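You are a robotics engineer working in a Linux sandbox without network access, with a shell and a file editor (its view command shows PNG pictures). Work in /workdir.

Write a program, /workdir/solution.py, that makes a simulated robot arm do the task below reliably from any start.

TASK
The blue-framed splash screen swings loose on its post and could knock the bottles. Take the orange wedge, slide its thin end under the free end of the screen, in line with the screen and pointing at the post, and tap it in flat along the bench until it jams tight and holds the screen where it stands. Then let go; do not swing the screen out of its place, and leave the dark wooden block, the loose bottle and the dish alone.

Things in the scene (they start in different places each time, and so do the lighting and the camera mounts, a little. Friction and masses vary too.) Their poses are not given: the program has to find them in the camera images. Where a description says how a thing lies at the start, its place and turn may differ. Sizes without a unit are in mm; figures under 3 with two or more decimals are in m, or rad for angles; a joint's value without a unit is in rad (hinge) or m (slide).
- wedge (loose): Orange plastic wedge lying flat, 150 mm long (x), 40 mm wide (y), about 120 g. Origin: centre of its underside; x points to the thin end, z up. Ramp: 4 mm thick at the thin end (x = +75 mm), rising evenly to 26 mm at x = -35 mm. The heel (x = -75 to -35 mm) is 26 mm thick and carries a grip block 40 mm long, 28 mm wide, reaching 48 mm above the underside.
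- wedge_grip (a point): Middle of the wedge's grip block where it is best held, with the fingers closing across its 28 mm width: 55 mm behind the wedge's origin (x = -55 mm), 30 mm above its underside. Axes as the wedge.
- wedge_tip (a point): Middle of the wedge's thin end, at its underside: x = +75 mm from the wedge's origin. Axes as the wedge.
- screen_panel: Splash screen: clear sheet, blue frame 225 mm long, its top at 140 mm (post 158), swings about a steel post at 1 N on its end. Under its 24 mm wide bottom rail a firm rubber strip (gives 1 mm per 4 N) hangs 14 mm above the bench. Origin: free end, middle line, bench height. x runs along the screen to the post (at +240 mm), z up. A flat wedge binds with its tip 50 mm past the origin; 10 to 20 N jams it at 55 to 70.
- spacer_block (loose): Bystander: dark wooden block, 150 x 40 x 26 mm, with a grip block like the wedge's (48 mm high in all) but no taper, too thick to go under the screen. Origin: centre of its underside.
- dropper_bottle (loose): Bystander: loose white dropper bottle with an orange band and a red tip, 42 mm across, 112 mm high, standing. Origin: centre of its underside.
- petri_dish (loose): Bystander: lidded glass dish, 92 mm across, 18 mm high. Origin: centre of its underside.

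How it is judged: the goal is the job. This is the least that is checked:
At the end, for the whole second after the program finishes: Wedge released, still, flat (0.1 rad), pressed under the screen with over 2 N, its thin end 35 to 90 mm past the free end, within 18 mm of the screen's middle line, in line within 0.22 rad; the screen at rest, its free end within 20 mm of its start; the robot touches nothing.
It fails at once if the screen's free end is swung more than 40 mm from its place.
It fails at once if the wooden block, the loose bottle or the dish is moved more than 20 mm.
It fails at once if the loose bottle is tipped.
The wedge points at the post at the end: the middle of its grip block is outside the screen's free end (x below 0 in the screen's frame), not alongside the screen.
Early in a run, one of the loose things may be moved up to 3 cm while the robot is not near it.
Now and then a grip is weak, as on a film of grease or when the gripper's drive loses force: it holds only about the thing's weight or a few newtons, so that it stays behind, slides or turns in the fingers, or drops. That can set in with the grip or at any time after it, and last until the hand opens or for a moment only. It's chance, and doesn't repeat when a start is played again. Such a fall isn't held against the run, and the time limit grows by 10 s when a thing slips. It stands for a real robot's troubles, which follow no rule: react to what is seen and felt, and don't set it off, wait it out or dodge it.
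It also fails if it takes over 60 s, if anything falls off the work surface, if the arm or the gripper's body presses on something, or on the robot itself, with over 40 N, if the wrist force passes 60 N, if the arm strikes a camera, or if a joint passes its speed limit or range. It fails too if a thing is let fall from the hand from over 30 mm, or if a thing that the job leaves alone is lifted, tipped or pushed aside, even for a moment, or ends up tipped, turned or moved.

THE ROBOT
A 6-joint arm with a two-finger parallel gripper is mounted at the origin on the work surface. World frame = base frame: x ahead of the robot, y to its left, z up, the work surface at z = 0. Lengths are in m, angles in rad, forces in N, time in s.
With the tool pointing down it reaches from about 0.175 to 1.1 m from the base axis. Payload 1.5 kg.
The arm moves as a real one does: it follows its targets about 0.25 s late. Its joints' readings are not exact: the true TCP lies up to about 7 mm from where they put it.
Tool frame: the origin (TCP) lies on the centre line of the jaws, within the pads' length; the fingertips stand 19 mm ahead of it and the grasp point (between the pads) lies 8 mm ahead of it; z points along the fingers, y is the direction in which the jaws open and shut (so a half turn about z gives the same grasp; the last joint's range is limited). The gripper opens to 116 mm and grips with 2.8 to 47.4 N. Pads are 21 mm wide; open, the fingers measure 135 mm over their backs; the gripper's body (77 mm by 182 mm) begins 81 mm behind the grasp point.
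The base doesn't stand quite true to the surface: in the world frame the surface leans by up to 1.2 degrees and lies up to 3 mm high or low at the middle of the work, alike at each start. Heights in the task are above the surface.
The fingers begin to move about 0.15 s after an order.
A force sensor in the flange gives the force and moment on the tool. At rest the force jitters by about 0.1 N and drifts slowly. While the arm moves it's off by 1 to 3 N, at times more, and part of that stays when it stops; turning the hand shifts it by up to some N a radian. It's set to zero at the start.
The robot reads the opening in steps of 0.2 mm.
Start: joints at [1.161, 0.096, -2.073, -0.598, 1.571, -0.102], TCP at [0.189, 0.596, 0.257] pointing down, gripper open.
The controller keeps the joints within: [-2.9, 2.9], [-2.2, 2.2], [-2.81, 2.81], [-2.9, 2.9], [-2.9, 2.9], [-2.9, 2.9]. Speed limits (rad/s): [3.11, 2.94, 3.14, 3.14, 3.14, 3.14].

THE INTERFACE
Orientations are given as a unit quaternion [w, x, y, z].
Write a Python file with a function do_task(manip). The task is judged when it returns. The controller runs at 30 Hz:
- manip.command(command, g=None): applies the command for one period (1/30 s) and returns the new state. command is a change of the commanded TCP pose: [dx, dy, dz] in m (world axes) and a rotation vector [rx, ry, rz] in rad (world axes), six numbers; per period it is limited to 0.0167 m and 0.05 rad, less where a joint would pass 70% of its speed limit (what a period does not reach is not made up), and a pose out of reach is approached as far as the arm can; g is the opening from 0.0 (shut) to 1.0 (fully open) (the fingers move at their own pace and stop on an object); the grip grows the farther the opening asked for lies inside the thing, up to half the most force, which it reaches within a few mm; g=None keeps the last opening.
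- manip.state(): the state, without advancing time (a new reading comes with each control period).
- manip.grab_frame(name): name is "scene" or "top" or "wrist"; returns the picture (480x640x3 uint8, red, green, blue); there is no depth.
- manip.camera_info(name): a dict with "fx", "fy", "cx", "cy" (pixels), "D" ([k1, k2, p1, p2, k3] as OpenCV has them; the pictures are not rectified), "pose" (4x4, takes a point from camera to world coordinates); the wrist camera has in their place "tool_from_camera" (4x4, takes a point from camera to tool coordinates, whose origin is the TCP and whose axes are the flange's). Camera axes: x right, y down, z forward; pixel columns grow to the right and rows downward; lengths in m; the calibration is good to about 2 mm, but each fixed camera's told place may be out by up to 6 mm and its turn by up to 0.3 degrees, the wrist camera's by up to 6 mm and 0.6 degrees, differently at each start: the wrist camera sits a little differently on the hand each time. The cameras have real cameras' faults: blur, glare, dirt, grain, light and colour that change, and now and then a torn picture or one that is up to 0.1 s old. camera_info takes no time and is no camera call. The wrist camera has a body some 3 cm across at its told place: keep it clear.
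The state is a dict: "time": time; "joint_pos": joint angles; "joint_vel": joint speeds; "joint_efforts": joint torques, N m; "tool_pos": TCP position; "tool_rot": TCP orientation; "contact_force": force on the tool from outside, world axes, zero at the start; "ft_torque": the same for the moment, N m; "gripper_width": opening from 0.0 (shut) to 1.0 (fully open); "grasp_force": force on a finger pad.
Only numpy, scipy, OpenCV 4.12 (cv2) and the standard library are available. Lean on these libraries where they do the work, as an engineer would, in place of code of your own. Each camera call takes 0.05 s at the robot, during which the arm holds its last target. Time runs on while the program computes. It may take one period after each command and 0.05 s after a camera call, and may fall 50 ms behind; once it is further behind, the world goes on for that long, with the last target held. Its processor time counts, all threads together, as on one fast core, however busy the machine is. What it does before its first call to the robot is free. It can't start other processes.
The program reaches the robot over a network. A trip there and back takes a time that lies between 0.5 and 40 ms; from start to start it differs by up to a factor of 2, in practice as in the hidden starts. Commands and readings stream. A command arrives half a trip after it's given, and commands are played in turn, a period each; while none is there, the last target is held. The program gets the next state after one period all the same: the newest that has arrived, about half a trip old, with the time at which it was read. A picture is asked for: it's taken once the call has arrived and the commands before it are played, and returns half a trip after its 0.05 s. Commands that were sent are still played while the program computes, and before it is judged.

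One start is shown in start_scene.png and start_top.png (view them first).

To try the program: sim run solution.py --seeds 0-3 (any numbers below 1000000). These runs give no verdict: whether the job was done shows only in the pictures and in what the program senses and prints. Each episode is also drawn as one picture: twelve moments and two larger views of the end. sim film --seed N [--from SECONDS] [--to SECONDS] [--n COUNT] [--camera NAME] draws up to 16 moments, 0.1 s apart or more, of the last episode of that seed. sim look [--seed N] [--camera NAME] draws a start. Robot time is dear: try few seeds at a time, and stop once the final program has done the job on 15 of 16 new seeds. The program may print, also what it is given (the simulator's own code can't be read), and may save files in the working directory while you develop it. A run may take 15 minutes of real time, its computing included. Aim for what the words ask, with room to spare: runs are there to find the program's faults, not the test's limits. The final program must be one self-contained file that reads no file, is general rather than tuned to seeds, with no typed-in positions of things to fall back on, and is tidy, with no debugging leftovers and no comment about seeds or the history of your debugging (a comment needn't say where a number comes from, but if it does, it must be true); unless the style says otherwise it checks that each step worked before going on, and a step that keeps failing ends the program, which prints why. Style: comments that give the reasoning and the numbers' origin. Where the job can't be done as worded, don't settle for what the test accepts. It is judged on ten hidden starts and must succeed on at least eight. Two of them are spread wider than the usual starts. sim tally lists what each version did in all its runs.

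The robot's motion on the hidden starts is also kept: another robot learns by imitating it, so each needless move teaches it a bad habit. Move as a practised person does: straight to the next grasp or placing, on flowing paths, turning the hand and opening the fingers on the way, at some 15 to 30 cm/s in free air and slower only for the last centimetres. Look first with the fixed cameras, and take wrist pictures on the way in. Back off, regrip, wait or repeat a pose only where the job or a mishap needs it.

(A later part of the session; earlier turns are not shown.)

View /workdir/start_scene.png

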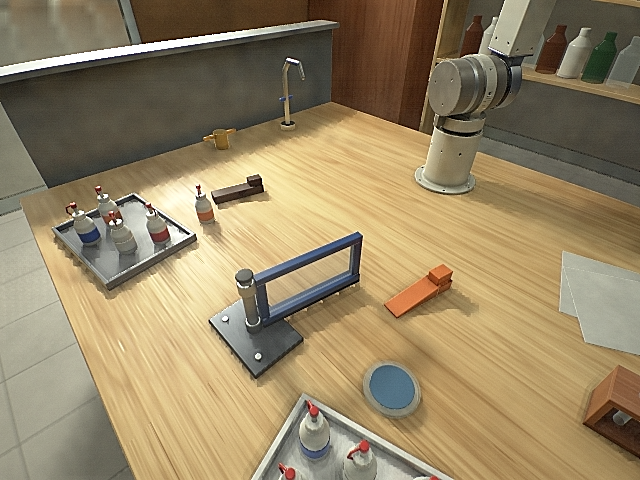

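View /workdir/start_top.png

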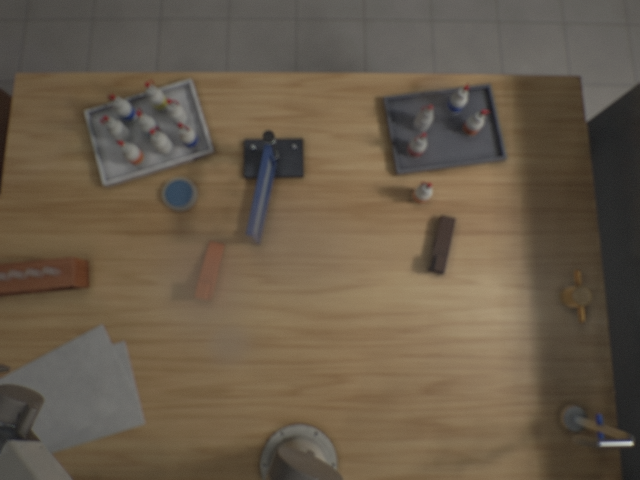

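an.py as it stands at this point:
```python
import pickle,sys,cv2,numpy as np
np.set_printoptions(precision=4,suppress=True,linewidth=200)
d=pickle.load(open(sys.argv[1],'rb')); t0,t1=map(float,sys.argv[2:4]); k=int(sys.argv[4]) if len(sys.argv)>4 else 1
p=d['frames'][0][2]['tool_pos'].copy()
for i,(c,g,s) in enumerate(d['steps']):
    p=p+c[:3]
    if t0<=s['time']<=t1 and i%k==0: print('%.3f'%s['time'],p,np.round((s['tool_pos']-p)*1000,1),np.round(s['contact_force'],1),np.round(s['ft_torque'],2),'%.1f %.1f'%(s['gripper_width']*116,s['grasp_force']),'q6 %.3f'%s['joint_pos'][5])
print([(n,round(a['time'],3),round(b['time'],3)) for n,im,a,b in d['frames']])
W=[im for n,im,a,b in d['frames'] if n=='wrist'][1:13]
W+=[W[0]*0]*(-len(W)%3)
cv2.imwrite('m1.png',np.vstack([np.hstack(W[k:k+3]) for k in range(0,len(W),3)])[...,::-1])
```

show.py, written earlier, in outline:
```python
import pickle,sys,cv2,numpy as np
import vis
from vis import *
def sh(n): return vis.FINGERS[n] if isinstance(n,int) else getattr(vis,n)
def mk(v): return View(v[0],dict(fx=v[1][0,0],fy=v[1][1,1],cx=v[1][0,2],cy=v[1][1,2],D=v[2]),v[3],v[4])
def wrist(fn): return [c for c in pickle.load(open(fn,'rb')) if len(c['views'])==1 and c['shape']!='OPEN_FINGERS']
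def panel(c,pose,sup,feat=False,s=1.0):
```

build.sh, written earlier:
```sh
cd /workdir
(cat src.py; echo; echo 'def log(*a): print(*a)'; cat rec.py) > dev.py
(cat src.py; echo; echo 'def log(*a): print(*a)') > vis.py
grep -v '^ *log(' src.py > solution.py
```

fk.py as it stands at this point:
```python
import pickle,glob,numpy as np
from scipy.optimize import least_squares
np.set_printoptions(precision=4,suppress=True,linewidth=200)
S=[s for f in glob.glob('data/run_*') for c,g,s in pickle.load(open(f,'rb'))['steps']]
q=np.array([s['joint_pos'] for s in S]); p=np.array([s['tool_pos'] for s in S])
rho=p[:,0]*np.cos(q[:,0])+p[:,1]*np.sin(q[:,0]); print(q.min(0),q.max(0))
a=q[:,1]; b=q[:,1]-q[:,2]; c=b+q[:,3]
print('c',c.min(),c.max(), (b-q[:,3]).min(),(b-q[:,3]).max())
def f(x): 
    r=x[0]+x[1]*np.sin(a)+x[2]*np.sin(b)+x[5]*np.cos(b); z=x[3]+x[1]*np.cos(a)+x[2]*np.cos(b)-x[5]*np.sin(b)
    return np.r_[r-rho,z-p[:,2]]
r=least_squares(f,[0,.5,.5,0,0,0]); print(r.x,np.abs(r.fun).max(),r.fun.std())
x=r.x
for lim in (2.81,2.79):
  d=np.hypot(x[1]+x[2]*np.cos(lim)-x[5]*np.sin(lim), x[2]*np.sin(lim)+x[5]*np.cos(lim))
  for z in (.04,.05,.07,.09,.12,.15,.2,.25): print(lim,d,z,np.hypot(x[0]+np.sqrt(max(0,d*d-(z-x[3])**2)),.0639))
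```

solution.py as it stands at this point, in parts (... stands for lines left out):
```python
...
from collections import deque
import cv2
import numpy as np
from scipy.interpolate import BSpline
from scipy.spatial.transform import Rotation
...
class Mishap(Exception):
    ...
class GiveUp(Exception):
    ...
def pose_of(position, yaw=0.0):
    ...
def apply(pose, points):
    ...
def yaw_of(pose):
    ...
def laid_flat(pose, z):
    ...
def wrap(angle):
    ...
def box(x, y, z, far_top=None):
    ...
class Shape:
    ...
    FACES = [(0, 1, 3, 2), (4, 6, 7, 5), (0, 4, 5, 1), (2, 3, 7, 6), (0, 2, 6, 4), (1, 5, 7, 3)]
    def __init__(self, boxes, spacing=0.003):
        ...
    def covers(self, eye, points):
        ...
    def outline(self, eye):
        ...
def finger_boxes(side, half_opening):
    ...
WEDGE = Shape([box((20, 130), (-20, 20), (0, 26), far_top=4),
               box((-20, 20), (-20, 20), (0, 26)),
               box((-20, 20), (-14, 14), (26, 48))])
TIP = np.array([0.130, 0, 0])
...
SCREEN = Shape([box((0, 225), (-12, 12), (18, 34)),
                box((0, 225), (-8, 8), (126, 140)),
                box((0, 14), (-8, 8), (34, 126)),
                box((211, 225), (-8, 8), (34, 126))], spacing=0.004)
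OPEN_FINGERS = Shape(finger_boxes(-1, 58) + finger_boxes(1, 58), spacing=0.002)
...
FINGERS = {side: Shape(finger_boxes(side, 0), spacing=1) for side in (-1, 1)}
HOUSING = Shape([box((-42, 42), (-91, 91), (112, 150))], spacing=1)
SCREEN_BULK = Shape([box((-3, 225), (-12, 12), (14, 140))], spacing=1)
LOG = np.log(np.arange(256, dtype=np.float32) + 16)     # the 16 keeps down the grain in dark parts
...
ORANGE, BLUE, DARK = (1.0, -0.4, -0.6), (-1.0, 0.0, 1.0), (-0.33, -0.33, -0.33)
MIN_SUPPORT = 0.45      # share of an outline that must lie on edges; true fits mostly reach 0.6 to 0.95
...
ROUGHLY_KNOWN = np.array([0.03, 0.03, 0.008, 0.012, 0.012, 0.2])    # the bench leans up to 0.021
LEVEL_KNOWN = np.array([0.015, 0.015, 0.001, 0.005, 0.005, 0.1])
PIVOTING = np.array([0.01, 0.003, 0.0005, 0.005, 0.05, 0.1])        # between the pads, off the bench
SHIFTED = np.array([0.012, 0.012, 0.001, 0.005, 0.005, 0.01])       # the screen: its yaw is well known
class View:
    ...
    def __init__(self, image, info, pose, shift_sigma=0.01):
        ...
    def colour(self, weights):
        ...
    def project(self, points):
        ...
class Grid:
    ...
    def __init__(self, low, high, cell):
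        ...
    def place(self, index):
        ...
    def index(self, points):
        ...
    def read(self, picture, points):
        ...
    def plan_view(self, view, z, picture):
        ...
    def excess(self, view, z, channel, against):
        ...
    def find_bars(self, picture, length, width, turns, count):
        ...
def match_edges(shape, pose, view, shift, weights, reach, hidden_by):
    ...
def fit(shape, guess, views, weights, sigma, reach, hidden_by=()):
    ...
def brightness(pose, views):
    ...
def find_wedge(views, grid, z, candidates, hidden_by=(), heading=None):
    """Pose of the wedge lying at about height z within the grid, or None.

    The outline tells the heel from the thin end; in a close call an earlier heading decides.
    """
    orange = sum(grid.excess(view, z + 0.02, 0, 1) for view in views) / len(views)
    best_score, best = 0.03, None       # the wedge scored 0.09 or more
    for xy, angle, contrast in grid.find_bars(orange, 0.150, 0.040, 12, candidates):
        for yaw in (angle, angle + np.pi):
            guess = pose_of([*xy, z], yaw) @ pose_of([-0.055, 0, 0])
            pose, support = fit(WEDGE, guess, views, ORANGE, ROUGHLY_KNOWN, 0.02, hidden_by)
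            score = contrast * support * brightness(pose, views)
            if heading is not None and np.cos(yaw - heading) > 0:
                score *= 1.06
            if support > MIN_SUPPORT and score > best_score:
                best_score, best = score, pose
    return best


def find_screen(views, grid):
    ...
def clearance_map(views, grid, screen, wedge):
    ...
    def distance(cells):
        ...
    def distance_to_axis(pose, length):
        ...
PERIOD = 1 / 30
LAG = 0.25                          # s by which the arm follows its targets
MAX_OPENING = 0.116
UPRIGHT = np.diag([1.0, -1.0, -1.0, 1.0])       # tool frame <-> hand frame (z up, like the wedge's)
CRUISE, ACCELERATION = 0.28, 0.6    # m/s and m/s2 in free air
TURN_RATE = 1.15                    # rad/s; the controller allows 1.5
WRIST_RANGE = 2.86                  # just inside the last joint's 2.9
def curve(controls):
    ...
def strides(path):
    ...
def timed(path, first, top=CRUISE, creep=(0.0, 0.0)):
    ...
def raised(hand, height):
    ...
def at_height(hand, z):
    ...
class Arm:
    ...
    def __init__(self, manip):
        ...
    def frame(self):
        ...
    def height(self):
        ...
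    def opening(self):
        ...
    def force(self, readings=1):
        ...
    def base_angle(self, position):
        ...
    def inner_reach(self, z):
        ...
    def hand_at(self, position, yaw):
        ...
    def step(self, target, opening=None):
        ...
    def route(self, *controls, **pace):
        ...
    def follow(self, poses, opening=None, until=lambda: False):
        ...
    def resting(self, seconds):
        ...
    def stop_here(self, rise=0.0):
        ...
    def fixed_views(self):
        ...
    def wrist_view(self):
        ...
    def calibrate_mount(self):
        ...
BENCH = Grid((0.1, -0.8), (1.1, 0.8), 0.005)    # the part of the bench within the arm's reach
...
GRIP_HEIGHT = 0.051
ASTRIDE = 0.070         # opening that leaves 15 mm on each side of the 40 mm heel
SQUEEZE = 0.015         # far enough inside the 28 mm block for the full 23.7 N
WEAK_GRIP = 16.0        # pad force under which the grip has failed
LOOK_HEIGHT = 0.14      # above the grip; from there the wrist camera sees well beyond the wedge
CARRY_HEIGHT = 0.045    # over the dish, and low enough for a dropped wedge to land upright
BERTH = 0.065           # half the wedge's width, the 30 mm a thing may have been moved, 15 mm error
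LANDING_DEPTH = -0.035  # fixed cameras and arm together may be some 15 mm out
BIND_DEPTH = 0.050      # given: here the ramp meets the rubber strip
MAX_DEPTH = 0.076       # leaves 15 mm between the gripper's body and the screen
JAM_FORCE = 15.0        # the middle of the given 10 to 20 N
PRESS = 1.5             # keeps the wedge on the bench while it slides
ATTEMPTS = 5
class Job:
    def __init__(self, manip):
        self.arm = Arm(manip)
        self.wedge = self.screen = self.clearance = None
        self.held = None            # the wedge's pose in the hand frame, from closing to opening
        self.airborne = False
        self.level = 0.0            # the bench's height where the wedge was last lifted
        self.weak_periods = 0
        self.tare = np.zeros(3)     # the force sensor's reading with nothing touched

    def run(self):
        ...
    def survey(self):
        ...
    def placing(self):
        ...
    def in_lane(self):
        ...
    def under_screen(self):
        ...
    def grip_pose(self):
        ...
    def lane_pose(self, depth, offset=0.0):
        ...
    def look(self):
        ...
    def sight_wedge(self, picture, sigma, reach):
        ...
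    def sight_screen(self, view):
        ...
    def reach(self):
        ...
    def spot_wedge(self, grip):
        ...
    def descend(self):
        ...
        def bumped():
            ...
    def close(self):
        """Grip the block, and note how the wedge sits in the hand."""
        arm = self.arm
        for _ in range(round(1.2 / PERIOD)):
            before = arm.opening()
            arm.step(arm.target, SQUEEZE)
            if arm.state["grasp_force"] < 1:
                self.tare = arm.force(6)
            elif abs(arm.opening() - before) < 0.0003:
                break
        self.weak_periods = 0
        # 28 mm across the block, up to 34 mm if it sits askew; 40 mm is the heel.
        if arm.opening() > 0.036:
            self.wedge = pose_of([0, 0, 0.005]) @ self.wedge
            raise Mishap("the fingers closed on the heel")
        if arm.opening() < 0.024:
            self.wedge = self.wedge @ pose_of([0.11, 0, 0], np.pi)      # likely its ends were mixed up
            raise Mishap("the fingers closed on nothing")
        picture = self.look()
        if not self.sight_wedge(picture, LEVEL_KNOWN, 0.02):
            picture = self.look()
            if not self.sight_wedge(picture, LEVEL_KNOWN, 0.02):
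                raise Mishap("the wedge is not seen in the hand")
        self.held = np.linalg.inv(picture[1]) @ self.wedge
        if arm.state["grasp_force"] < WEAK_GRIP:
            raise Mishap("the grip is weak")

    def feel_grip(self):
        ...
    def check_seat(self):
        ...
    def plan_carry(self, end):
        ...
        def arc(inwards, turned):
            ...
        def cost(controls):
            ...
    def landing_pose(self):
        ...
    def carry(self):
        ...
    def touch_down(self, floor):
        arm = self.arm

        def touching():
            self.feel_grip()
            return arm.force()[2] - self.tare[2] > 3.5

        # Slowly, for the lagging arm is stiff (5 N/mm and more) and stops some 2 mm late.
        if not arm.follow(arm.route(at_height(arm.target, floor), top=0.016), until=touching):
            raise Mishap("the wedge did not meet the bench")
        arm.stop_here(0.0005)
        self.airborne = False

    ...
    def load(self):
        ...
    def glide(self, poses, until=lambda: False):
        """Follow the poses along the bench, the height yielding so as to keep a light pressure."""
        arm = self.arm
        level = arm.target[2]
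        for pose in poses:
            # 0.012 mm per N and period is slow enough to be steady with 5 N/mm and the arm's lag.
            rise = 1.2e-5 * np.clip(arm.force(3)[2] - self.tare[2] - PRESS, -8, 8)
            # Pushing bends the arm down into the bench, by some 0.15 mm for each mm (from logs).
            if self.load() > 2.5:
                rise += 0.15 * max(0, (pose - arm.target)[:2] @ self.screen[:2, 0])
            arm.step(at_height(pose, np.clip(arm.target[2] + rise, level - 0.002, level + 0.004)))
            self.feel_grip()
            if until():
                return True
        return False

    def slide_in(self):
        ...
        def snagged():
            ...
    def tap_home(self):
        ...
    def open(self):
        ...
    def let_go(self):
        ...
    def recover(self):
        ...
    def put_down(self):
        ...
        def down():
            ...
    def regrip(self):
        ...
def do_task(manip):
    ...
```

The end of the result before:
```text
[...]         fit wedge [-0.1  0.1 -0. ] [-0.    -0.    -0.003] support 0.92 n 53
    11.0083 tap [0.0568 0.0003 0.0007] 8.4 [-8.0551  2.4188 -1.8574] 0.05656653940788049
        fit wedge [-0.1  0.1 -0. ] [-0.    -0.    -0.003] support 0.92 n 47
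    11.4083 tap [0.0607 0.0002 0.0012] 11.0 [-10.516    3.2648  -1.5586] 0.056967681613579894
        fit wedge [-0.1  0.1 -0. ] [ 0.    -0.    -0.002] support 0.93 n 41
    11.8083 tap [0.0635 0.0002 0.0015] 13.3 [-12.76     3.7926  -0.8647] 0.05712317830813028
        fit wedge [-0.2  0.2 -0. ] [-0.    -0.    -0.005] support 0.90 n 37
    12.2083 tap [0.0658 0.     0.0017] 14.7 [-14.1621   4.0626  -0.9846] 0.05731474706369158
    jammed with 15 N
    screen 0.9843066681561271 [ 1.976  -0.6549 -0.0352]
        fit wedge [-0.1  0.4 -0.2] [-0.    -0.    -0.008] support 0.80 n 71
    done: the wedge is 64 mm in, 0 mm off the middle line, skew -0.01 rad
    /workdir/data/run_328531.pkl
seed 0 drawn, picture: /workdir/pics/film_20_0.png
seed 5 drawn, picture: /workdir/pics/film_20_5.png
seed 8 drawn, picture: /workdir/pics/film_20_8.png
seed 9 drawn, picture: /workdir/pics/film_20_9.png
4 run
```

```bash
cd /workdir; python3 - <<'E'
s=open('src.py').read()
def R(a,b):
    global s
    assert s.count(a)==1,(s.count(a),a); s=s.replace(a,b)
R("0.03, None       # the wedge scored 0.09 or more","0.05, None       # in trials the wedge scored 0.1 or more, clutter up to 0.05")
R("        self.weak_periods = 0\n        self.tare","        self.landed_at = -np.inf\n        self.weak_periods = 0\n        self.tare")
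R("        arm.stop_here(0.0005)\n        self.airborne = False\n","        arm.stop_here(0.0005)\n        self.airborne, self.landed_at = False, arm.state[\"time\"]\n")
R('''            # Pushing bends''','''            if arm.state["time"] < self.landed_at + 1.5 * LAG:
                rise = 0.0      # the force of the landing is still dying away
            elif self.load() > 2.5:
                # Pushing bends''')
R("            if self.load() > 2.5:\n                rise +=","                rise +=")
open('src.py','w').write(s)
E
sh build.sh; cat > inj.py <<'E'

_step=Arm.step; _J=Job.__init__; F={'job':None,'t':None,'done':False}
def _init(s,m):
    _J(s,m); F['job']=s; F['mode']=MODES[int(m.camera_info('top')['pose'][0][3]*1e4)]; print('MODE',F['mode'])
    if F['mode']=='side':
        o=Arm.inner_reach; Arm.inner_reach=lambda a,z:o(a,z)+0.04*(z<.15)
Job.__init__=_init
def step(a,target,opening=None):
    j=F['job']; t=a.state['time']; m=F['mode']
    if opening is not None and opening>.05 and F['t']: F['done']=True
    if not F['done'] and j.held is not None:
        if F['t'] is None:
            if m in('drop','pivot') and j.airborne and np.linalg.norm(a.velocity[:2])>.2 and a.height()>.085: F['t']=t
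            if m=='push' and j.placing()[0]>.04 and j.in_lane(): F['t']=t
        if F['t'] is not None:
            opening={'drop':.036 if t<F['t']+.3 else .015,'pivot':.0284 if t<F['t']+.35 else .015,'push':.0279}[m]
            _step(a,target,opening); a.state=dict(a.state,grasp_force=23.); return
    _step(a,target,opening)
Arm.step=step
E
python3 - <<'E'
import pickle
k=lambda i:int(pickle.load(open(f'/workdir/data/s{i}.pkl','rb'))['top_info']['pose'][0][3]*1e4)
open('/workdir/modes.py','w').write('\nMODES=%r\n'%{k(1):'drop',k(10):'pivot',k(4):'push',k(8):'side'})
E
cat dev.py modes.py inj.py > devinj.py; sim run devinj.py --seeds 1,10,4,8 > out.txt; grep -v 'fit screen\|cand\|fingers \[' out.txt | cut -c1-170
```

```text
seed 1: ran (22.22 s, 0.25 s of it while the program computed)
  peaks (forces smoothed over 0.04 s; joint_speed as a share of its limit): {'wrist_N': 15.63, 'joint_speed': 0.3}
  printed:
    MODE drop
        fit wedge [ 3.4 -5.7 -5.8] [-0.002 -0.005 -0.03 ] support 0.75 n 308
        fit wedge [ 0.5  3.2 -5. ] [0.007 0.007 0.058] support 0.65 n 281
        fit wedge [17.6  7.4 -2.8] [-0.002 -0.    -0.105] support 0.18 n 310
        fit wedge [-5.7 -5.4  6. ] [ 0.006 -0.    -0.033] support 0.15 n 295
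        fit wedge [ 0.6  3.  -3.1] [-0.002 -0.    -0.079] support 0.16 n 316
        fit wedge [ -2.2   6.6 -10.4] [ 0.     0.002 -0.15 ] support 0.41 n 292
    survey [ 0.3925 -0.4305 -0.0058] 0.7553151071137024 [ 0.6986  0.0652 -0.0008] -0.0019028242492745988
        fit wedge [ 5.6  0.6 -2.4] [-0.    -0.003 -0.023] support 0.92 n 154
        fit wedge [3.3 1.  1.7] [ 0.005 -0.006 -0.012] support 0.74 n 152
    4.9333 spot [ 0.0197 -0.0118 -0.0022  0.007 ]
        fit wedge [-0.   0.3  0.9] [ 0.001 -0.002 -0.003] support 0.97 n 134
    5.825 second [-0.0002  0.0002  0.0009 -0.0028] [ 0.412  -0.4421  0.0439  0.7595]
    6.625 closed 0.02792518531287709 23.666422069072723
        fit wedge [-0.1  0.4 -0.3] [ 0.     0.    -0.002] support 0.97 n 107
    held [-0.0006  0.0004 -0.0526] -0.002135861832919099
    plan 0 1.1 1.1
        fit wedge [ 0.3  0.  -0. ] [-0.    -0.006  0.002] support 0.98 n 107
    8.1 s: the wedge slipped out of the fingers; gripping anew
        fit wedge [4.3 2.6 2.3] [-0.001 -0.001 -0.066] support 0.85 n 129
        fit wedge [-3.9  4.  -0.2] [ 0.006 -0.004 -0.05 ] support 0.60 n 140
    9.425 spot [-0.0257 -0.0692  0.0023  0.0081]
        fit wedge [6.1 4.5 1.2] [ 0.001 -0.001 -0.075] support 0.79 n 135
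        fit wedge [2.4 3.9 7.5] [ 0.    -0.01  -0.085] support 0.71 n 130
    10.4583 spot [-0.0003  0.0037  0.0013 -0.009 ]
        fit wedge [-0.1  0.  -6.7] [0.001 0.001 0.003] support 0.96 n 135
    11.7167 second [-0.0001 -0.     -0.0067  0.003 ] [ 0.4382 -0.3032  0.0405  0.4513]
    12.6167 closed 0.02792518531287709 23.59613209962845
        fit wedge [1.2 0.6 1.4] [ 0.    -0.002 -0.005] support 0.84 n 107
    held [ 0.0007  0.0004 -0.051 ] -0.004904766950946219
    plan 0 0.83 0.83
        fit wedge [-0.8  0.   0.1] [ 0.    -0.058  0.001] support 0.97 n 107
        fit wedge [-1.2 -0.   0.1] [ 0.    -0.051  0.004] support 0.96 n 106
    15.375 touch [0.533  0.065  0.0471 0.003 ] [-2.1452 -1.0981 10.4302]
    15.375 slide (np.float64(-0.034873934737723544), np.float64(-0.000244807551095386), np.float64(-0.0003014295050264499))
        fit wedge [-1.8  0.1  0.6] [ 0.    -0.001  0.004] support 0.96 n 91
    screen 0.8454671111067009 [-3.5513 -1.2993  0.0057]
    16.4 aligned (np.float64(0.02017401531315957), np.float64(0.0017736096812198312), np.float64(0.00024181497075643983)) 0.4376114651140957
        fit wedge [-2.1  0.1  0.4] [-0.    -0.     0.004] support 0.93 n 55
    17.2667 tap [0.0523 0.0022 0.002 ] 1.2 [-1.2356 -0.0199 -1.0724] 0.046169686398800286
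        fit wedge [-2.2  0.2  0.2] [ 0.    -0.     0.002] support 0.95 n 43
    17.6667 tap [0.0581 0.0009 0.0007] 4.3 [-4.2714  0.2559 -0.005 ] 0.045835078804799055
        fit wedge [-2.3  0.2  0.2] [-0.    -0.     0.001] support 0.95 n 35
    18.0667 tap [ 0.0624  0.0004 -0.    ] 7.8 [-7.7538 -0.0623  2.0398] 0.04657758084256535
        fit wedge [-2.8  0.4  0.1] [-0.    -0.    -0.005] support 0.94 n 29
    18.4667 tap [ 0.0662  0.0004 -0.    ] 10.5 [-10.5124  -0.698    2.4889] 0.047481536827780835
        fit wedge [-2.6  0.4  0.1] [-0.    -0.    -0.009] support 0.90 n 23
    18.8667 tap [ 0.0686  0.0004 -0.    ] 13.0 [-12.9678  -0.8225   2.7464] 0.04810079371315271
        fit wedge [-2.3  0.2  0. ] [-0.    -0.    -0.004] support 0.86 n 16
    19.2667 tap [ 0.0707  0.0004 -0.    ] 15.4 [-15.3767  -0.9109   2.6413] 0.048718473632529354
    jammed with 15 N
    screen 0.9644584257254458 [ 1.2702 -0.5565 -0.0577]
        fit wedge [-1.2  0.2  0.1] [ 0.    -0.     0.009] support 0.92 n 63
    done: the wedge is 68 mm in, 2 mm off the middle line, skew 0.01 rad
    /workdir/data/run_316713.pkl
seed 10: ran (19.07 s, 0.18 s of it while the program computed)
  peaks (forces smoothed over 0.04 s; joint_speed as a share of its limit): {'wrist_N': 15.66, 'joint_speed': 0.39}
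  printed:
    MODE pivot
        fit wedge [ 2.2 -0.3  5. ] [ 0.001 -0.018 -0.027] support 0.61 n 281
        fit wedge [-0.1 -1.8 -1.3] [ 0.001  0.004 -0.008] support 0.91 n 292
        fit wedge [  5.2  -6.1 -13.4] [-0.    -0.003 -0.036] support 0.35 n 299
        fit wedge [5.8 3.4 4.4] [ 0.002 -0.009  0.018] support 0.35 n 294
        fit wedge [54.3  3.6  8.4] [ 0.004  0.004 -0.203] support 0.26 n 297
        fit wedge [ 25.6  13.2 -12.1] [ 0.004 -0.008  0.02 ] support 0.27 n 286
    survey [ 0.3247  0.3077 -0.0013] -0.7935655147443034 [0.674  0.0652 0.001 ] -0.05956904376284363
        fit wedge [7.8 0.9 9.3] [ 0.    -0.006 -0.007] support 0.82 n 130
        fit wedge [2.5 0.  2.5] [-0.     0.    -0.014] support 0.87 n 134
    2.8333 spot [ 0.0015 -0.0071  0.0022 -0.0057]
        fit wedge [ 0.1 -0.4 -0.9] [ 0.    -0.    -0.001] support 0.95 n 135
    3.7667 second [-0.0002 -0.0003 -0.0009 -0.001 ] [ 0.326   0.3003  0.0511 -0.8002]
    4.5333 closed 0.02792518531287709 23.64451289176941
        fit wedge [ 0.2  1.2 -0. ] [ 0.     0.    -0.006] support 0.94 n 108
    held [ 0.0002  0.0005 -0.0524] -0.006339714960842743
    plan 0 0.67 0.67
        fit wedge [-2.4 -0.  -0.1] [-0.     0.06   0.004] support 0.94 n 107
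    5.9 s: the wedge slipped out of the fingers; gripping anew
        fit wedge [-3.4  3.3  9.7] [-0.001 -0.004 -0.038] support 0.68 n 153
        fit wedge [ 7.4  0.3 -1.1] [-0.003 -0.    -0.012] support 0.76 n 149
    7.1917 spot [-0.045   0.0535 -0.0011 -0.1533]
        fit wedge [ 4.4  0.6 13.5] [ 0.    -0.01  -0.036] support 0.73 n 129
        fit wedge [ 4.4  2.9 -1.2] [-0.     0.    -0.012] support 0.76 n 136
    8.1917 spot [-0.0001 -0.0003 -0.0011  0.0006]
        fit wedge [ 0.2 -0.6  1.6] [ 0.     0.001 -0.008] support 0.85 n 135
    9.4833 second [-0.0002 -0.0006  0.0016 -0.0085] [ 0.381   0.2266  0.0504 -0.5438]
    10.25 closed 0.02792518531287709 23.532653152942657
        fit wedge [ 0.3  1.2 -0.2] [ 0.     0.001 -0.007] support 0.82 n 107
    held [ 0.0005  0.0003 -0.0526] -0.008248440444153828
    plan 0 0.5 0.5
        fit wedge [0.5 0.  0. ] [-0.    -0.002 -0.001] support 0.79 n 107
        fit wedge [ 0.4  0.1 -0. ] [-0.    -0.005 -0.005] support 0.76 n 107
    12.6083 touch [ 0.5093  0.0754  0.0508 -0.0513] [-2.5453  0.235  10.106 ]
    12.6083 slide (np.float64(-0.03437076486528104), np.float64(0.0006560465595523976), np.float64(1.7775426930932066e-05))
        fit wedge [-0.2  0.8 -0.3] [-0.     0.    -0.009] support 0.75 n 92
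    screen 0.8086530462349734 [-3.6489 -3.088   0.0406]
    13.6417 aligned (np.float64(0.021537609058909113), np.float64(0.003711319021886108), np.float64(-0.0004476510629283517)) 0.09235828077667228
        fit wedge [-0.6  0.  -0.4] [-0.     0.     0.021] support 0.79 n 54
    14.5083 tap [ 0.0523  0.0005 -0.    ] 2.8 [-2.818   0.1247 -0.2495] 0.04985746019416619
        fit wedge [-0.4 -0.  -0.3] [-0.     0.     0.026] support 0.80 n 45
    14.9083 tap [0.0574 0.0005 0.0001] 6.1 [-6.0506  0.5187 -0.8812] 0.050413859850460555
        fit wedge [-0.3 -0.  -0.2] [-0.     0.     0.025] support 0.83 n 37
    15.3083 tap [0.0612 0.0004 0.0002] 9.0 [-9.0316  0.2085  0.4425] 0.05098930585594365
        fit wedge [-0.3  0.2 -0.1] [-0.     0.     0.019] support 0.88 n 30
    15.7083 tap [ 0.0651  0.0003 -0.0002] 11.8 [-11.8772  -0.8968   1.6952] 0.051752454156930444
        fit wedge [-0.4  0.3 -0.1] [0.    0.    0.017] support 0.93 n 25
    16.1083 tap [ 0.0676  0.0003 -0.0002] 14.7 [-14.7934  -0.6121   2.7679] 0.052303427945690865
    jammed with 15 N
    screen 0.9195481936686436 [ 0.6456  0.0646 -0.1618]
        fit wedge [-0.5  1.2 -0.3] [-0.     0.     0.032] support 0.89 n 67
    done: the wedge is 66 mm in, 6 mm off the middle line, skew 0.03 rad
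    /workdir/data/run_354440.pkl
seed 4: ran (19.24 s, 0.22 s of it while the program computed)
  peaks (forces smoothed over 0.04 s; joint_speed as a share of its limit): {'wrist_N': 25.73, 'joint_speed': 0.23}
  printed:
    MODE push
        fit wedge [ 1.3 12.4  2.9] [-0.002 -0.004 -0.158] support 0.94 n 288
        fit wedge [-0.5  6.1  5.4] [ 0.004 -0.004 -0.154] support 0.65 n 294
        fit wedge [ 0.8 -3.4 -6.5] [-0.    -0.009 -0.058] support 0.29 n 300
        fit wedge [-11.1   9.7 -20.1] [ 0.011 -0.005  0.016] support 0.39 n 291
        fit wedge [ 3.6 -4.7  3.6] [ 0.003 -0.001 -0.024] support 0.35 n 301
        fit wedge [-14.    8.3 -13.3] [ 0.003 -0.014  0.037] support 0.34 n 288
    survey [0.4576 0.2113 0.0029] 1.4125839356732084 [ 0.6973 -0.0689  0.004 ] -0.030376803904277584
        fit wedge [  4.1   9.7 -15.5] [-0.     0.005 -0.162] support 0.80 n 135
        fit wedge [ 5.6  5.9 -4.9] [-0.001 -0.011 -0.153] support 0.72 n 128
    2.7917 spot [ 0.0039 -0.0066 -0.0153 -0.0037]
        fit wedge [ 3.1  2.  12.3] [ 0.001 -0.003 -0.001] support 0.93 n 134
    3.7167 second [-0.0014  0.0034  0.0123 -0.0008] [0.4601 0.2082 0.0509 1.4081]
    4.4833 closed 0.02792518531287709 23.602266311645508
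        fit wedge [0.4 1.  0.2] [ 0.    -0.    -0.003] support 0.93 n 107
    held [ 0.0006  0.0004 -0.0502] -0.0025193843314574773
    plan 0 0.71 0.71
        fit wedge [-0.1  0.  -0. ] [ 0.     0.001 -0.006] support 0.90 n 108
        fit wedge [-0.1  0.2 -0. ] [-0.    -0.003 -0.012] support 0.83 n 109
    7.575 touch [ 0.532  -0.0638  0.0482 -0.0279] [-3.9447  1.8954 13.7229]
    7.575 slide (np.float64(-0.034627180640606964), np.float64(0.00030131762280088655), np.float64(-1.0638399209722427e-06))
        fit wedge [ 0.3  0.8 -0.1] [ 0.    -0.    -0.006] support 0.84 n 95
    screen 0.9598270328102793 [ 0.4993 -0.4101 -0.0287]
    8.575 aligned (np.float64(0.015577887024921022), np.float64(0.0006139902858667917), np.float64(-0.00022245274370649858)) 0.34395319020531834
        fit wedge [ 0.2  0.9 -0.2] [ 0.     0.    -0.004] support 0.73 n 60
    9.5083 tap [0.0523 0.0004 0.0001] 2.0 [-1.9862  0.5904 -0.112 ] 0.04738922024684417
        fit wedge [-0.1  0.8 -0.2] [0.    0.    0.006] support 0.74 n 49
    9.9 tap [ 0.0576  0.0004 -0.0002] 5.9 [-5.8816 -0.0897  0.6662] 0.047233029875399374
        fit wedge [-0.2  0.7 -0.3] [-0.     0.     0.013] support 0.76 n 42
    10.3 tap [ 0.0616  0.0004 -0.0003] 9.8 [-9.8252  0.5152  2.6937] 0.04806658555168898
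        fit wedge [-0.4  0.7 -0.3] [-0.     0.     0.019] support 0.76 n 36
    10.7 tap [ 0.0651  0.0007 -0.0003] 12.5 [-12.4936   0.3426   2.7506] 0.04898498230795353
        fit wedge [-2.7  0.4 -0.2] [0.    0.    0.028] support 0.76 n 30
    11.1 tap [ 0.0678  0.0007 -0.0004] 13.0 [-13.0373   0.2875   0.9629] 0.04953169965472436
        fit wedge [-5.   0.6 -0.1] [0.    0.    0.017] support 0.81 n 26
    11.4917 tap [ 0.0704  0.0008 -0.0004] 13.2 [-13.1539   0.4459  -0.1572] 0.049871024997554254
        fit wedge [-8.9  0.1 -0.1] [ 0.    -0.     0.023] support 0.83 n 15
        fit wedge [-8.7  0.1 -0.1] [ 0.   -0.    0.02] support 0.78 n 15
    11.9 s: the wedge has moved in the fingers; gripping anew
        fit wedge [-7.7  0.2 -0.3] [-0.    -0.     0.019] support 0.87 n 44
    12.4083 regrip [-0.0081  0.0009  0.0005  0.016 ]
    13.2083 closed 0.028115152559903468 23.535162806510925
        fit wedge [-0.7  1.9 -0.3] [-0.     0.    -0.004] support 0.81 n 36
    held [-0.0012  0.0009 -0.052 ] -0.0038704291982750083
    13.275 slide (np.float64(0.06489359427711325), np.float64(0.004980184132064839), np.float64(0.014926069749983341))
        fit wedge [-0.4  0.1 -0.2] [-0.     0.     0.009] support 0.80 n 34
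    13.675 tap [0.0651 0.005  0.0153] 1.3 [-1.4265 -2.625  -1.2466] 0.04783152419864032
        fit wedge [-9.1 -0.2 -0.1] [ 0.    -0.     0.031] support 0.80 n 17
        fit wedge [-9.7 -0.2 -0.1] [ 0.    -0.     0.026] support 0.85 n 14
    14.1 s: the wedge has moved in the fingers; gripping anew
        fit wedge [-8.1 -0.4 -0.4] [-0.   -0.    0.02] support 0.86 n 43
    14.5917 regrip [-0.0101  0.0008 -0.001   0.0171]
    15.425 closed 0.028115152559903468 23.594036400318146
        fit wedge [-0.7  1.8 -0.3] [-0.     0.    -0.008] support 0.80 n 36
    held [-0.0013  0.001  -0.0521] -0.008848765273259762
    15.4917 slide (np.float64(0.06493684397899147), np.float64(0.00693819702453633), np.float64(0.027049671884638762))
        fit wedge [-0.2  0.  -0.3] [-0.     0.     0.001] support 0.82 n 36
    15.8833 tap [0.065  0.007  0.0274] 1.5 [-1.6111 -2.4136 -1.6526] 0.047743296990491985
        fit wedge [-0.2  0.1 -0.2] [-0.     0.     0.001] support 0.82 n 30
    16.2833 tap [0.0683 0.0066 0.0277] 20.5 [-20.4033   1.8754  13.4325] 0.04880348299936246
    jammed with 20 N
    screen 0.8969846301185723 [0.3903 1.8465 0.1461]
        fit wedge [-0.6  0.7 -0.2] [-0.     0.    -0.014] support 0.87 n 95
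    done: the wedge is 67 mm in, 4 mm off the middle line, skew 0.02 rad
    /workdir/data/run_319256.pkl
seed 8: ran (14.43 s, 0.21 s of it while the program computed)
  peaks (forces smoothed over 0.04 s; joint_speed as a share of its limit): {'wrist_N': 23.35, 'joint_speed': 0.33}
  printed:
    MODE side
        fit wedge [ 8.   4.2 -2.4] [-0.001  0.004 -0.016] support 0.88 n 295
        fit wedge [-6.5 -4.7 -7.6] [ 0.006 -0.009 -0.004] support 0.54 n 303
        fit wedge [-7.   1.4  9.4] [ 0.     0.001 -0.006] support 0.26 n 302
        fit wedge [-1.2 -2.5  8.3] [0.001 0.012 0.007] support 0.22 n 271
        fit wedge [-3.2 -3.2  6.4] [-0.004 -0.006 -0.081] support 0.38 n 287
        fit wedge [8.5 7.3 0.1] [ 0.004 -0.005 -0.003] support 0.43 n 285
    survey [ 0.4948  0.3072 -0.0024] 2.0785096548661057 [ 0.5068  0.0898 -0.0081] 0.24458485691087206
        fit wedge [7.5 2.5 2.4] [-0.     0.001 -0.037] support 0.89 n 139
        fit wedge [-1.1  0.9  5. ] [ 0.    -0.002 -0.027] support 0.71 n 129
    2.6167 spot [ 0.0149  0.0007  0.0022 -0.021 ]
        fit wedge [ 0.2 -0.3  0.8] [-0.     0.     0.001] support 0.93 n 135
    3.4833 second [0.0001 0.0003 0.0008 0.0013] [0.5099 0.3082 0.0516 2.0588]
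    4.2833 closed 0.02792518531287709 23.617582619190216
        fit wedge [ 0.2 -0.9  0.3] [ 0.    -0.     0.007] support 0.95 n 108
    held [-0.0001 -0.0002 -0.0521] 0.007432838985671582
    plan 0 0.76 0.76
        fit wedge [ 0.6 -0.  -0. ] [-0.     0.023  0.   ] support 0.96 n 107
        fit wedge [-0.4  0.1 -0. ] [-0.    -0.008 -0.005] support 0.94 n 108
    7.5167 touch [0.369  0.1096 0.0517 0.2372] [-4.0317 -0.0314 17.8623]
    7.5167 slide (np.float64(0.0011458982320933508), np.float64(0.05232646726192874), np.float64(0.00032147491862204397))
        fit wedge [-0.8  0.8 -0.2] [-0.    -0.    -0.011] support 0.76 n 90
    screen 0.597462389688229 [-2.9825  7.0304  0.0287]
    8.5833 aligned (np.float64(0.02051972513470046), np.float64(-0.0017579953823852752), np.float64(-0.001489856540260053)) 0.38265006046080247
        fit wedge [-1.   0.7 -0.4] [-0.     0.    -0.007] support 0.73 n 56
    9.4833 tap [0.052  0.0003 0.0002] 1.7 [-1.956   0.6771 -2.4179] 0.0517264899977745
        fit wedge [-1.   0.4 -0.5] [-0.    0.    0.01] support 0.75 n 44
    9.8833 tap [0.0577 0.0005 0.    ] 5.7 [-5.7296 -0.6035 -1.8826] 0.05130157018558387
        fit wedge [-0.9  0.3 -0.3] [-0.     0.     0.011] support 0.75 n 37
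    10.2833 tap [ 0.0617  0.0007 -0.0001] 9.1 [-8.9351 -1.5793 -1.2377] 0.05170965058536854
        fit wedge [-0.8  0.2 -0.2] [-0.     0.     0.008] support 0.78 n 31
    10.6833 tap [ 0.0655  0.0009 -0.0002] 11.4 [-11.2432  -2.1761  -0.8002] 0.05220126988232765
        fit wedge [-0.8  0.2 -0.1] [-0.     0.     0.007] support 0.84 n 25
    11.0833 tap [ 0.068   0.001  -0.0002] 13.5 [-13.2794  -2.704   -0.1278] 0.05246107885021456
        fit wedge [-0.7  0.6 -0.1] [-0.     0.    -0.002] support 0.79 n 18
    11.4833 tap [ 0.0702  0.0011 -0.0001] 16.0 [-15.5675  -3.6076   0.812 ] 0.05278271300065369
    jammed with 16 N
    screen 0.9796372120078949 [ 0.5397 -1.0498  0.0216]
        fit wedge [-0.7  0.5 -0.3] [-0.     0.     0.005] support 0.83 n 63
    done: the wedge is 69 mm in, 4 mm off the middle line, skew 0.01 rad
    /workdir/data/run_348046.pkl
seed 1 drawn, picture: /workdir/pics/film_24_1.png
seed 4 drawn, picture: /workdir/pics/film_24_4.png
seed 8 drawn, picture: /workdir/pics/film_24_8.png
seed 10 drawn, picture: /workdir/pics/film_24_10.png
4 run
```

```bash
cd /workdir; python3 an.py data/run_319256.pkl 12.3 16.6 2 | head -60; cat > t8.py <<'E'
from show import *
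import glob
vis.log=lambda *a:None
def edge(pose,view):
    x=np.arange(.008,.040,.001); y=np.linspace(-.009,.009,5)
    pts=np.array([(a,b,.048) for b in y for a in x]); px,_,seen=view.project(apply(pose,pts))
    pr=cv2.remap(view.colour(DARK),np.float32(px.reshape(5,-1,2)),None,cv2.INTER_LINEAR)
    return np.median(np.abs(pr[:,3:]-pr[:,:-3]),axis=0).max()
for fn in sorted(glob.glob('data/run_*')):
    d=pickle.load(open(fn,'rb'))
    class Mn:
        def state(s): return s.s
        def camera_info(s,n): return d['info'][n]
        def grab_frame(s,n): return s.im
    m=Mn(); m.s=d['frames'][0][2]; m.im=d['frames'][0][1]; a=Arm(m); a.calibrate_mount()
    for f in d['frames'][1:]:
        if f[0]!='wrist' or f[2]['tool_pos'][2]<.12 or f[2]['gripper_width']<.5 or f[2]['time']>11: continue
        a.state=f[2]; m.s=f[3]; m.im=f[1]; v,fr,parts=a.wrist_view(); c=apply(fr,[.055,0,0])
        w=find_wedge([v],Grid(c[:2]-.16,c[:2]+.16,.005),0,1,parts)
        R=[fit(WEDGE,q,[v],ORANGE,ROUGHLY_KNOWN,.02,parts) for q in (laid_flat(w,0),laid_flat(w,0)@pose_of([.11,0,0],np.pi))]
        print(fn,round(wrap(yaw_of(w)-yaw_of(fr)),2),[(round(s,2),round(float(edge(p,v)),2)) for p,s in R])
for i in range(12):
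    d=pickle.load(open(f'data/s{i}.pkl','rb')); V=[View(d[n],d[n+'_info'],d[n+'_info']['pose'],2.0) for n in ('scene','top')]
    w=find_wedge(V,BENCH,0,3)
    R=[fit(WEDGE,q,V,ORANGE,ROUGHLY_KNOWN,.02) for q in (laid_flat(w,0),laid_flat(w,0)@pose_of([.11,0,0],np.pi))]
    print(i,[(float(round(s,2)),[round(float(edge(p,v)),2) for v in V]) for p,s in R])
E
python3 t8.py
```

```text
12.317 [ 0.6416 -0.0672  0.0476] [ 2.8 -0.4  2. ] [-0.1  6.1 -0.1] [ 0.17  0.   -0.05] 45.4 0.0 q6 -0.175
12.442 [ 0.6413 -0.0671  0.0476] [ 3.8 -0.6  2.5] [ 0.1  5.9 -0.1] [ 0.17 -0.01 -0.06] 61.7 0.0 q6 -0.175
12.508 [ 0.6386 -0.0668  0.0478] [ 6.6 -0.9  2.5] [0.6 5.6 0. ] [ 0.17 -0.02 -0.04] 67.8 0.0 q6 -0.175
12.575 [ 0.6348 -0.0664  0.048 ] [10.2 -1.   2.2] [0.8 6.  0.2] [ 0.18 -0.03 -0.05] 69.5 0.0 q6 -0.175
12.642 [ 0.6335 -0.0663  0.0481] [ 9.7 -0.7  0.9] [0.6 5.9 0.5] [ 0.18 -0.04 -0.04] 69.9 0.0 q6 -0.176
12.708 [ 0.6335 -0.0663  0.0481] [ 6.3  0.  -1. ] [ 0.6  5.7 -0.2] [ 0.15 -0.01 -0.05] 69.9 0.0 q6 -0.180
12.775 [ 0.6335 -0.0663  0.0481] [ 3.2  0.7 -2.1] [ 0.6  5.6 -0.1] [ 0.17 -0.01 -0.04] 69.9 0.0 q6 -0.184
12.842 [ 0.6335 -0.0663  0.0481] [ 1.4  1.  -1.9] [ 0.6  5.5 -0.1] [ 0.16 -0.02 -0.04] 67.8 0.0 q6 -0.186
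12.908 [ 0.6335 -0.0663  0.0481] [ 0.9  1.1 -1. ] [ 0.4  5.5 -0.1] [ 0.16 -0.01 -0.06] 61.0 0.0 q6 -0.188
12.975 [ 0.6335 -0.0663  0.0481] [ 0.8  1.1 -0.1] [0.6 5.5 0.2] [ 0.17 -0.02 -0.05] 52.6 0.0 q6 -0.190
13.042 [ 0.6335 -0.0663  0.0481] [0.9 1.1 0.4] [0.7 5.6 0. ] [ 0.16 -0.01 -0.05] 44.1 0.0 q6 -0.191
13.108 [ 0.6335 -0.0663  0.0481] [0.8 1.2 0.7] [ 0.5  5.6 -0.3] [ 0.17 -0.02 -0.05] 35.3 0.0 q6 -0.191
13.175 [ 0.6335 -0.0663  0.0481] [0.5 1.1 0.7] [-0.3  3.  -0.4] [-0.42  0.14 -0.29] 28.1 23.6 q6 -0.191
13.308 [ 0.636  -0.0663  0.048 ] [-2.   1.2  0.7] [ 2.   3.2 -1.8] [-0.41 -0.38 -0.24] 28.1 23.5 q6 -0.191
13.375 [ 0.6385 -0.0664  0.048 ] [-4.5  1.3  0.8] [0.3 2.9 0. ] [-0.36 -0.03 -0.34] 27.9 23.7 q6 -0.192
13.442 [ 0.6385 -0.0664  0.0479] [-4.5  1.3  0.9] [0.7 2.7 0.1] [-0.37 -0.05 -0.34] 27.9 23.7 q6 -0.192
13.508 [ 0.6385 -0.0664  0.0479] [-4.5  1.3  0.9] [ 0.9  2.7 -0.1] [-0.37 -0.04 -0.33] 27.9 23.7 q6 -0.192
13.575 [ 0.6385 -0.0664  0.0479] [-4.5  1.2  1. ] [-0.8  3.  -1.3] [-0.35  0.23 -0.36] 27.9 23.7 q6 -0.192
13.708 [ 0.641  -0.0665  0.0478] [-5.  1.  2.] [-2.3  4.6 -2. ] [-0.01  0.5  -0.27] 27.9 23.7 q6 -0.192
13.775 [ 0.6435 -0.0666  0.0477] [-6.3  0.9  2.2] [-3.3  5.3  0.3] [ 0.18  0.64 -0.26] 27.9 23.7 q6 -0.192
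13.842 [ 0.6435 -0.0666  0.0477] [-4.7  0.7  2.2] [-2.4  5.8  1.1] [ 0.36  0.6  -0.21] 27.9 23.7 q6 -0.192
13.908 [ 0.6435 -0.0666  0.0477] [-2.8  0.5  2.1] [-2.6  7.1  1.2] [ 0.6   0.58 -0.15] 27.9 23.7 q6 -0.192
13.975 [ 0.6435 -0.0666  0.0477] [-1.3  0.3  1.9] [-2.4  8.6  2.1] [ 0.83  0.53 -0.1 ] 27.9 23.7 q6 -0.192
14.158 [ 0.6436 -0.0665  0.0491] [ 0.1 -0.  -0. ] [-1.4  9.5  3.1] [ 1.12  0.39 -0.03] 27.9 23.7 q6 -0.191
14.225 [ 0.6436 -0.0665  0.0491] [ 0.2 -0.  -0.1] [-1.2  9.5  2.7] [ 1.12  0.31 -0.01] 27.9 23.7 q6 -0.191
14.292 [ 0.6436 -0.0665  0.0491] [ 0.2 -0.  -0.1] [-0.9  9.3  2.5] [ 1.12  0.2  -0.02] 27.9 23.7 q6 -0.190
14.358 [ 0.6436 -0.0665  0.0491] [ 0.1 -0.5 -0.2] [-0.1  5.   0.1] [ 0.11 -0.   -0.05] 30.0 0.0 q6 -0.190
14.425 [ 0.6436 -0.0665  0.0491] [ 0.  -0.5 -0.2] [0.2 5.7 0.3] [ 0.17 -0.01 -0.05] 36.9 0.0 q6 -0.190
14.492 [ 0.6436 -0.0665  0.0491] [-0.1 -0.5 -0.3] [-0.   5.8  0.2] [ 0.17 -0.02 -0.06] 45.2 0.0 q6 -0.190
14.625 [ 0.6433 -0.0665  0.0491] [ 0.1 -0.5 -0.4] [0.3 5.8 0.3] [ 0.16 -0.02 -0.05] 62.5 0.0 q6 -0.190
14.692 [ 0.6408 -0.0663  0.0488] [ 2.6 -0.6 -0.2] [ 0.2  5.8 -0. ] [ 0.16 -0.02 -0.04] 68.2 0.0 q6 -0.190
14.758 [ 0.6364 -0.0659  0.0484] [ 7.  -0.6  0.3] [0.5 5.5 0.3] [ 0.17 -0.03 -0.04] 69.5 0.0 q6 -0.190
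14.825 [ 0.6339 -0.0657  0.0481] [ 9.5 -0.6  0.5] [ 0.6  5.5 -0. ] [ 0.19 -0.02 -0.06] 69.9 0.0 q6 -0.190
14.892 [ 0.6336 -0.0657  0.0481] [ 9.6 -0.6  1.1] [ 0.9  5.5 -0.5] [ 0.17 -0.05 -0.04] 69.9 0.0 q6 -0.194
14.958 [ 0.6336 -0.0657  0.0481] [ 7.5 -0.1  1.1] [ 0.4  5.4 -0.2] [ 0.15 -0.02 -0.04] 69.9 0.0 q6 -0.198
15.025 [ 0.6336 -0.0657  0.0481] [5.  0.4 1. ] [ 0.8  5.  -0.1] [ 0.16 -0.02 -0.04] 69.9 0.0 q6 -0.202
15.092 [ 0.6336 -0.0657  0.0481] [2.9 0.8 0.8] [ 0.2  4.9 -0.4] [ 0.15 -0.02 -0.05] 64.8 0.0 q6 -0.204
15.158 [ 0.6336 -0.0657  0.0481] [1.6 1.1 0.6] [ 0.6  5.3 -0.6] [ 0.16 -0.01 -0.04] 56.8 0.0 q6 -0.205
15.225 [ 0.6336 -0.0657  0.0481] [1.1 1.2 0.7] [ 0.5  5.5 -0.1] [ 0.17 -0.03 -0.06] 48.3 0.0 q6 -0.206
15.292 [ 0.6336 -0.0657  0.0481] [0.9 1.2 0.8] [ 0.6  5.5 -0.2] [ 0.16 -0.04 -0.03] 39.7 0.0 q6 -0.207
15.358 [ 0.6336 -0.0657  0.0481] [0.7 1.1 0.8] [-0.2  2.8 -0.2] [-0.3   0.21 -0.08] 31.0 1.1 q6 -0.208
15.425 [ 0.6336 -0.0657  0.0481] [0.6 0.9 0.8] [ 1.4  2.6 -1.8] [-0.46 -0.23 -0.32] 28.1 23.6 q6 -0.207
15.558 [ 0.6386 -0.0659  0.0481] [-4.4  1.   0.9] [ 2.2  2.4 -2.1] [-0.43 -0.37 -0.31] 28.1 23.6 q6 -0.207
15.625 [ 0.6386 -0.0659  0.048 ] [-4.4  1.   1. ] [ 2.   2.7 -2.2] [-0.42 -0.35 -0.32] 28.1 23.6 q6 -0.208
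15.692 [ 0.6386 -0.0659  0.0479] [-4.4  1.   1.1] [ 1.9  2.7 -1.8] [-0.42 -0.36 -0.32] 28.1 23.6 q6 -0.208
15.758 [ 0.6386 -0.0659  0.0478] [-4.4  1.   1.1] [ 2.4  2.7 -1.9] [-0.4  -0.34 -0.31] 28.1 23.6 q6 -0.208
15.825 [ 0.6386 -0.0659  0.0477] [-4.4  1.   1.2] [-3.8  3.3 -3.2] [-0.27  0.88 -0.26] 28.1 23.5 q6 -0.208
15.950 [ 0.6436 -0.066   0.048 ] [-9.   1.1  0.8] [-16.1   4.8  11.2] [ 0.05  3.4  -0.19] 28.1 23.5 q6 -0.208
16.017 [ 0.6436 -0.066   0.0482] [-8.6  1.   0.7] [-17.2   5.3  12.4] [ 0.16  3.59 -0.14] 28.1 23.4 q6 -0.208
16.083 [ 0.6436 -0.066   0.0484] [-7.6  0.9  0.5] [-18.1   6.3  12.8] [ 0.28  3.75 -0.05] 28.1 23.4 q6 -0.208
16.150 [ 0.6436 -0.066   0.0486] [-6.6  0.7  0.3] [-19.2   6.8  13.4] [ 0.38  3.96 -0.01] 28.1 23.3 q6 -0.208
16.217 [ 0.6436 -0.066   0.0488] [-5.8  0.6  0.1] [-19.9   7.2  13. ] [0.42 4.09 0.  ] 28.1 23.3 q6 -0.208
16.350 [ 0.6381 -0.0654  0.0489] [ 0.2 -0.   0. ] [-19.5   6.9  11. ] [ 0.4   3.96 -0.  ] 28.1 23.3 q6 -0.208
16.417 [ 0.6381 -0.0654  0.0489] [ 0.2 -0.   0. ] [-18.9   7.   10.9] [0.37 3.8  0.  ] 28.1 23.3 q6 -0.208
16.483 [ 0.6381 -0.0654  0.0489] [ 0.2 -0.   0. ] [-11.3   6.    3.7] [ 0.17  2.15 -0.14] 28.3 8.4 q6 -0.208
16.550 [ 0.6381 -0.0654  0.0489] [0.5 0.3 0.1] [-0.5  5.1 -0.8] [ 0.14  0.03 -0.04] 33.4 0.0 q6 -0.208
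[('wrist', 0.0, 0.058), ('scene', 0.058, 0.125), ('top', 0.125, 0.183), ('wrist', 2.733, 2.792), ('wrist', 3.658, 3.717), ('wrist', 4.483, 4.55), ('wrist', 5.283, 5.35), ('wrist', 6.05, 6.108), ('wrist', 8.508, 8.575), ('wrist', 9.442, 9.508), ('wrist', 9.842, 9.9), ('wrist', 10.233, 10.3), ('wrist', 10.633, 10.7), ('wrist', 11.033, 11.1), ('wrist', 11.433, 11.492), ('wrist', 11.825, 11.892), ('wrist', 11.892, 11.95), ('wrist', 12.35, 12.408), ('wrist', 13.208, 13.275), ('wrist', 13.608, 13.675), ('wrist', 14.008, 14.067), ('wrist', 14.067, 14.125), ('wrist', 14.525, 14.592), ('wrist', 15.425, 15.492), ('wrist', 15.825, 15.883), ('wrist', 16.217, 16.283), ('wrist', 17.75, 17.817), ('scene', 17.817, 17.875), ('top', 17.875, 17.942)]
data/run_315890.pkl 0.15 [(np.float64(0.74), 0.44), (np.float64(0.63), 0.01)]
data/run_316713.pkl 0.01 [(np.float64(0.92), 0.52), (np.float64(0.73), 0.01)]
data/run_316713.pkl 0.01 [(np.float64(0.85), 0.35), (np.float64(0.6), 0.01)]
data/run_316713.pkl -0.01 [(np.float64(0.79), 0.47), (np.float64(0.71), 0.01)]
data/run_319256.pkl 0.0 [(np.float64(0.8), 0.47), (np.float64(0.72), 0.05)]
data/run_327948.pkl -0.25 [(np.float64(0.79), 0.48), (np.float64(0.65), 0.01)]
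data/run_328531.pkl -0.05 [(np.float64(0.92), 0.39), (np.float64(0.78), 0.01)]
data/run_335211.pkl 0.02 [(np.float64(0.68), 0.45), (np.float64(0.63), 0.01)]
data/run_348046.pkl -0.01 [(np.float64(0.89), 0.45), (np.float64(0.71), 0.03)]
data/run_354440.pkl -0.04 [(np.float64(0.87), 0.29), (np.float64(0.82), 0.01)]
data/run_354440.pkl -0.16 [(np.float64(0.76), 0.23), (np.float64(0.69), 0.01)]
data/run_354440.pkl -0.01 [(np.float64(0.76), 0.22), (np.float64(0.73), 0.01)]
0 [(0.85, [0.15, 0.16]), (0.55, [0.14, 0.01])]
1 [(0.75, [0.15, 0.13]), (0.65, [0.08, 0.01])]
2 [(0.66, [0.21, 0.08]), (0.58, [0.02, 0.01])]
3 [(0.91, [0.22, 0.14]), (0.65, [0.01, 0.02])]
4 [(0.94, [0.4, 0.12]), (0.65, [0.02, 0.01])]
5 [(0.91, [0.08, 0.05]), (0.69, [0.03, 0.0])]
6 [(0.86, [0.02, 0.05]), (0.62, [0.01, 0.02])]
7 [(0.84, [0.21, 0.22]), (0.66, [0.01, 0.01])]
8 [(0.89, [0.12, 0.15]), (0.54, [0.02, 0.01])]
9 [(0.75, [0.16, 0.11]), (0.63, [0.01, 0.01])]
10 [(0.91, [0.12, 0.04]), (0.61, [0.02, 0.01])]
11 [(0.87, [0.14, 0.03]), (0.66, [0.02, 0.0])]
```

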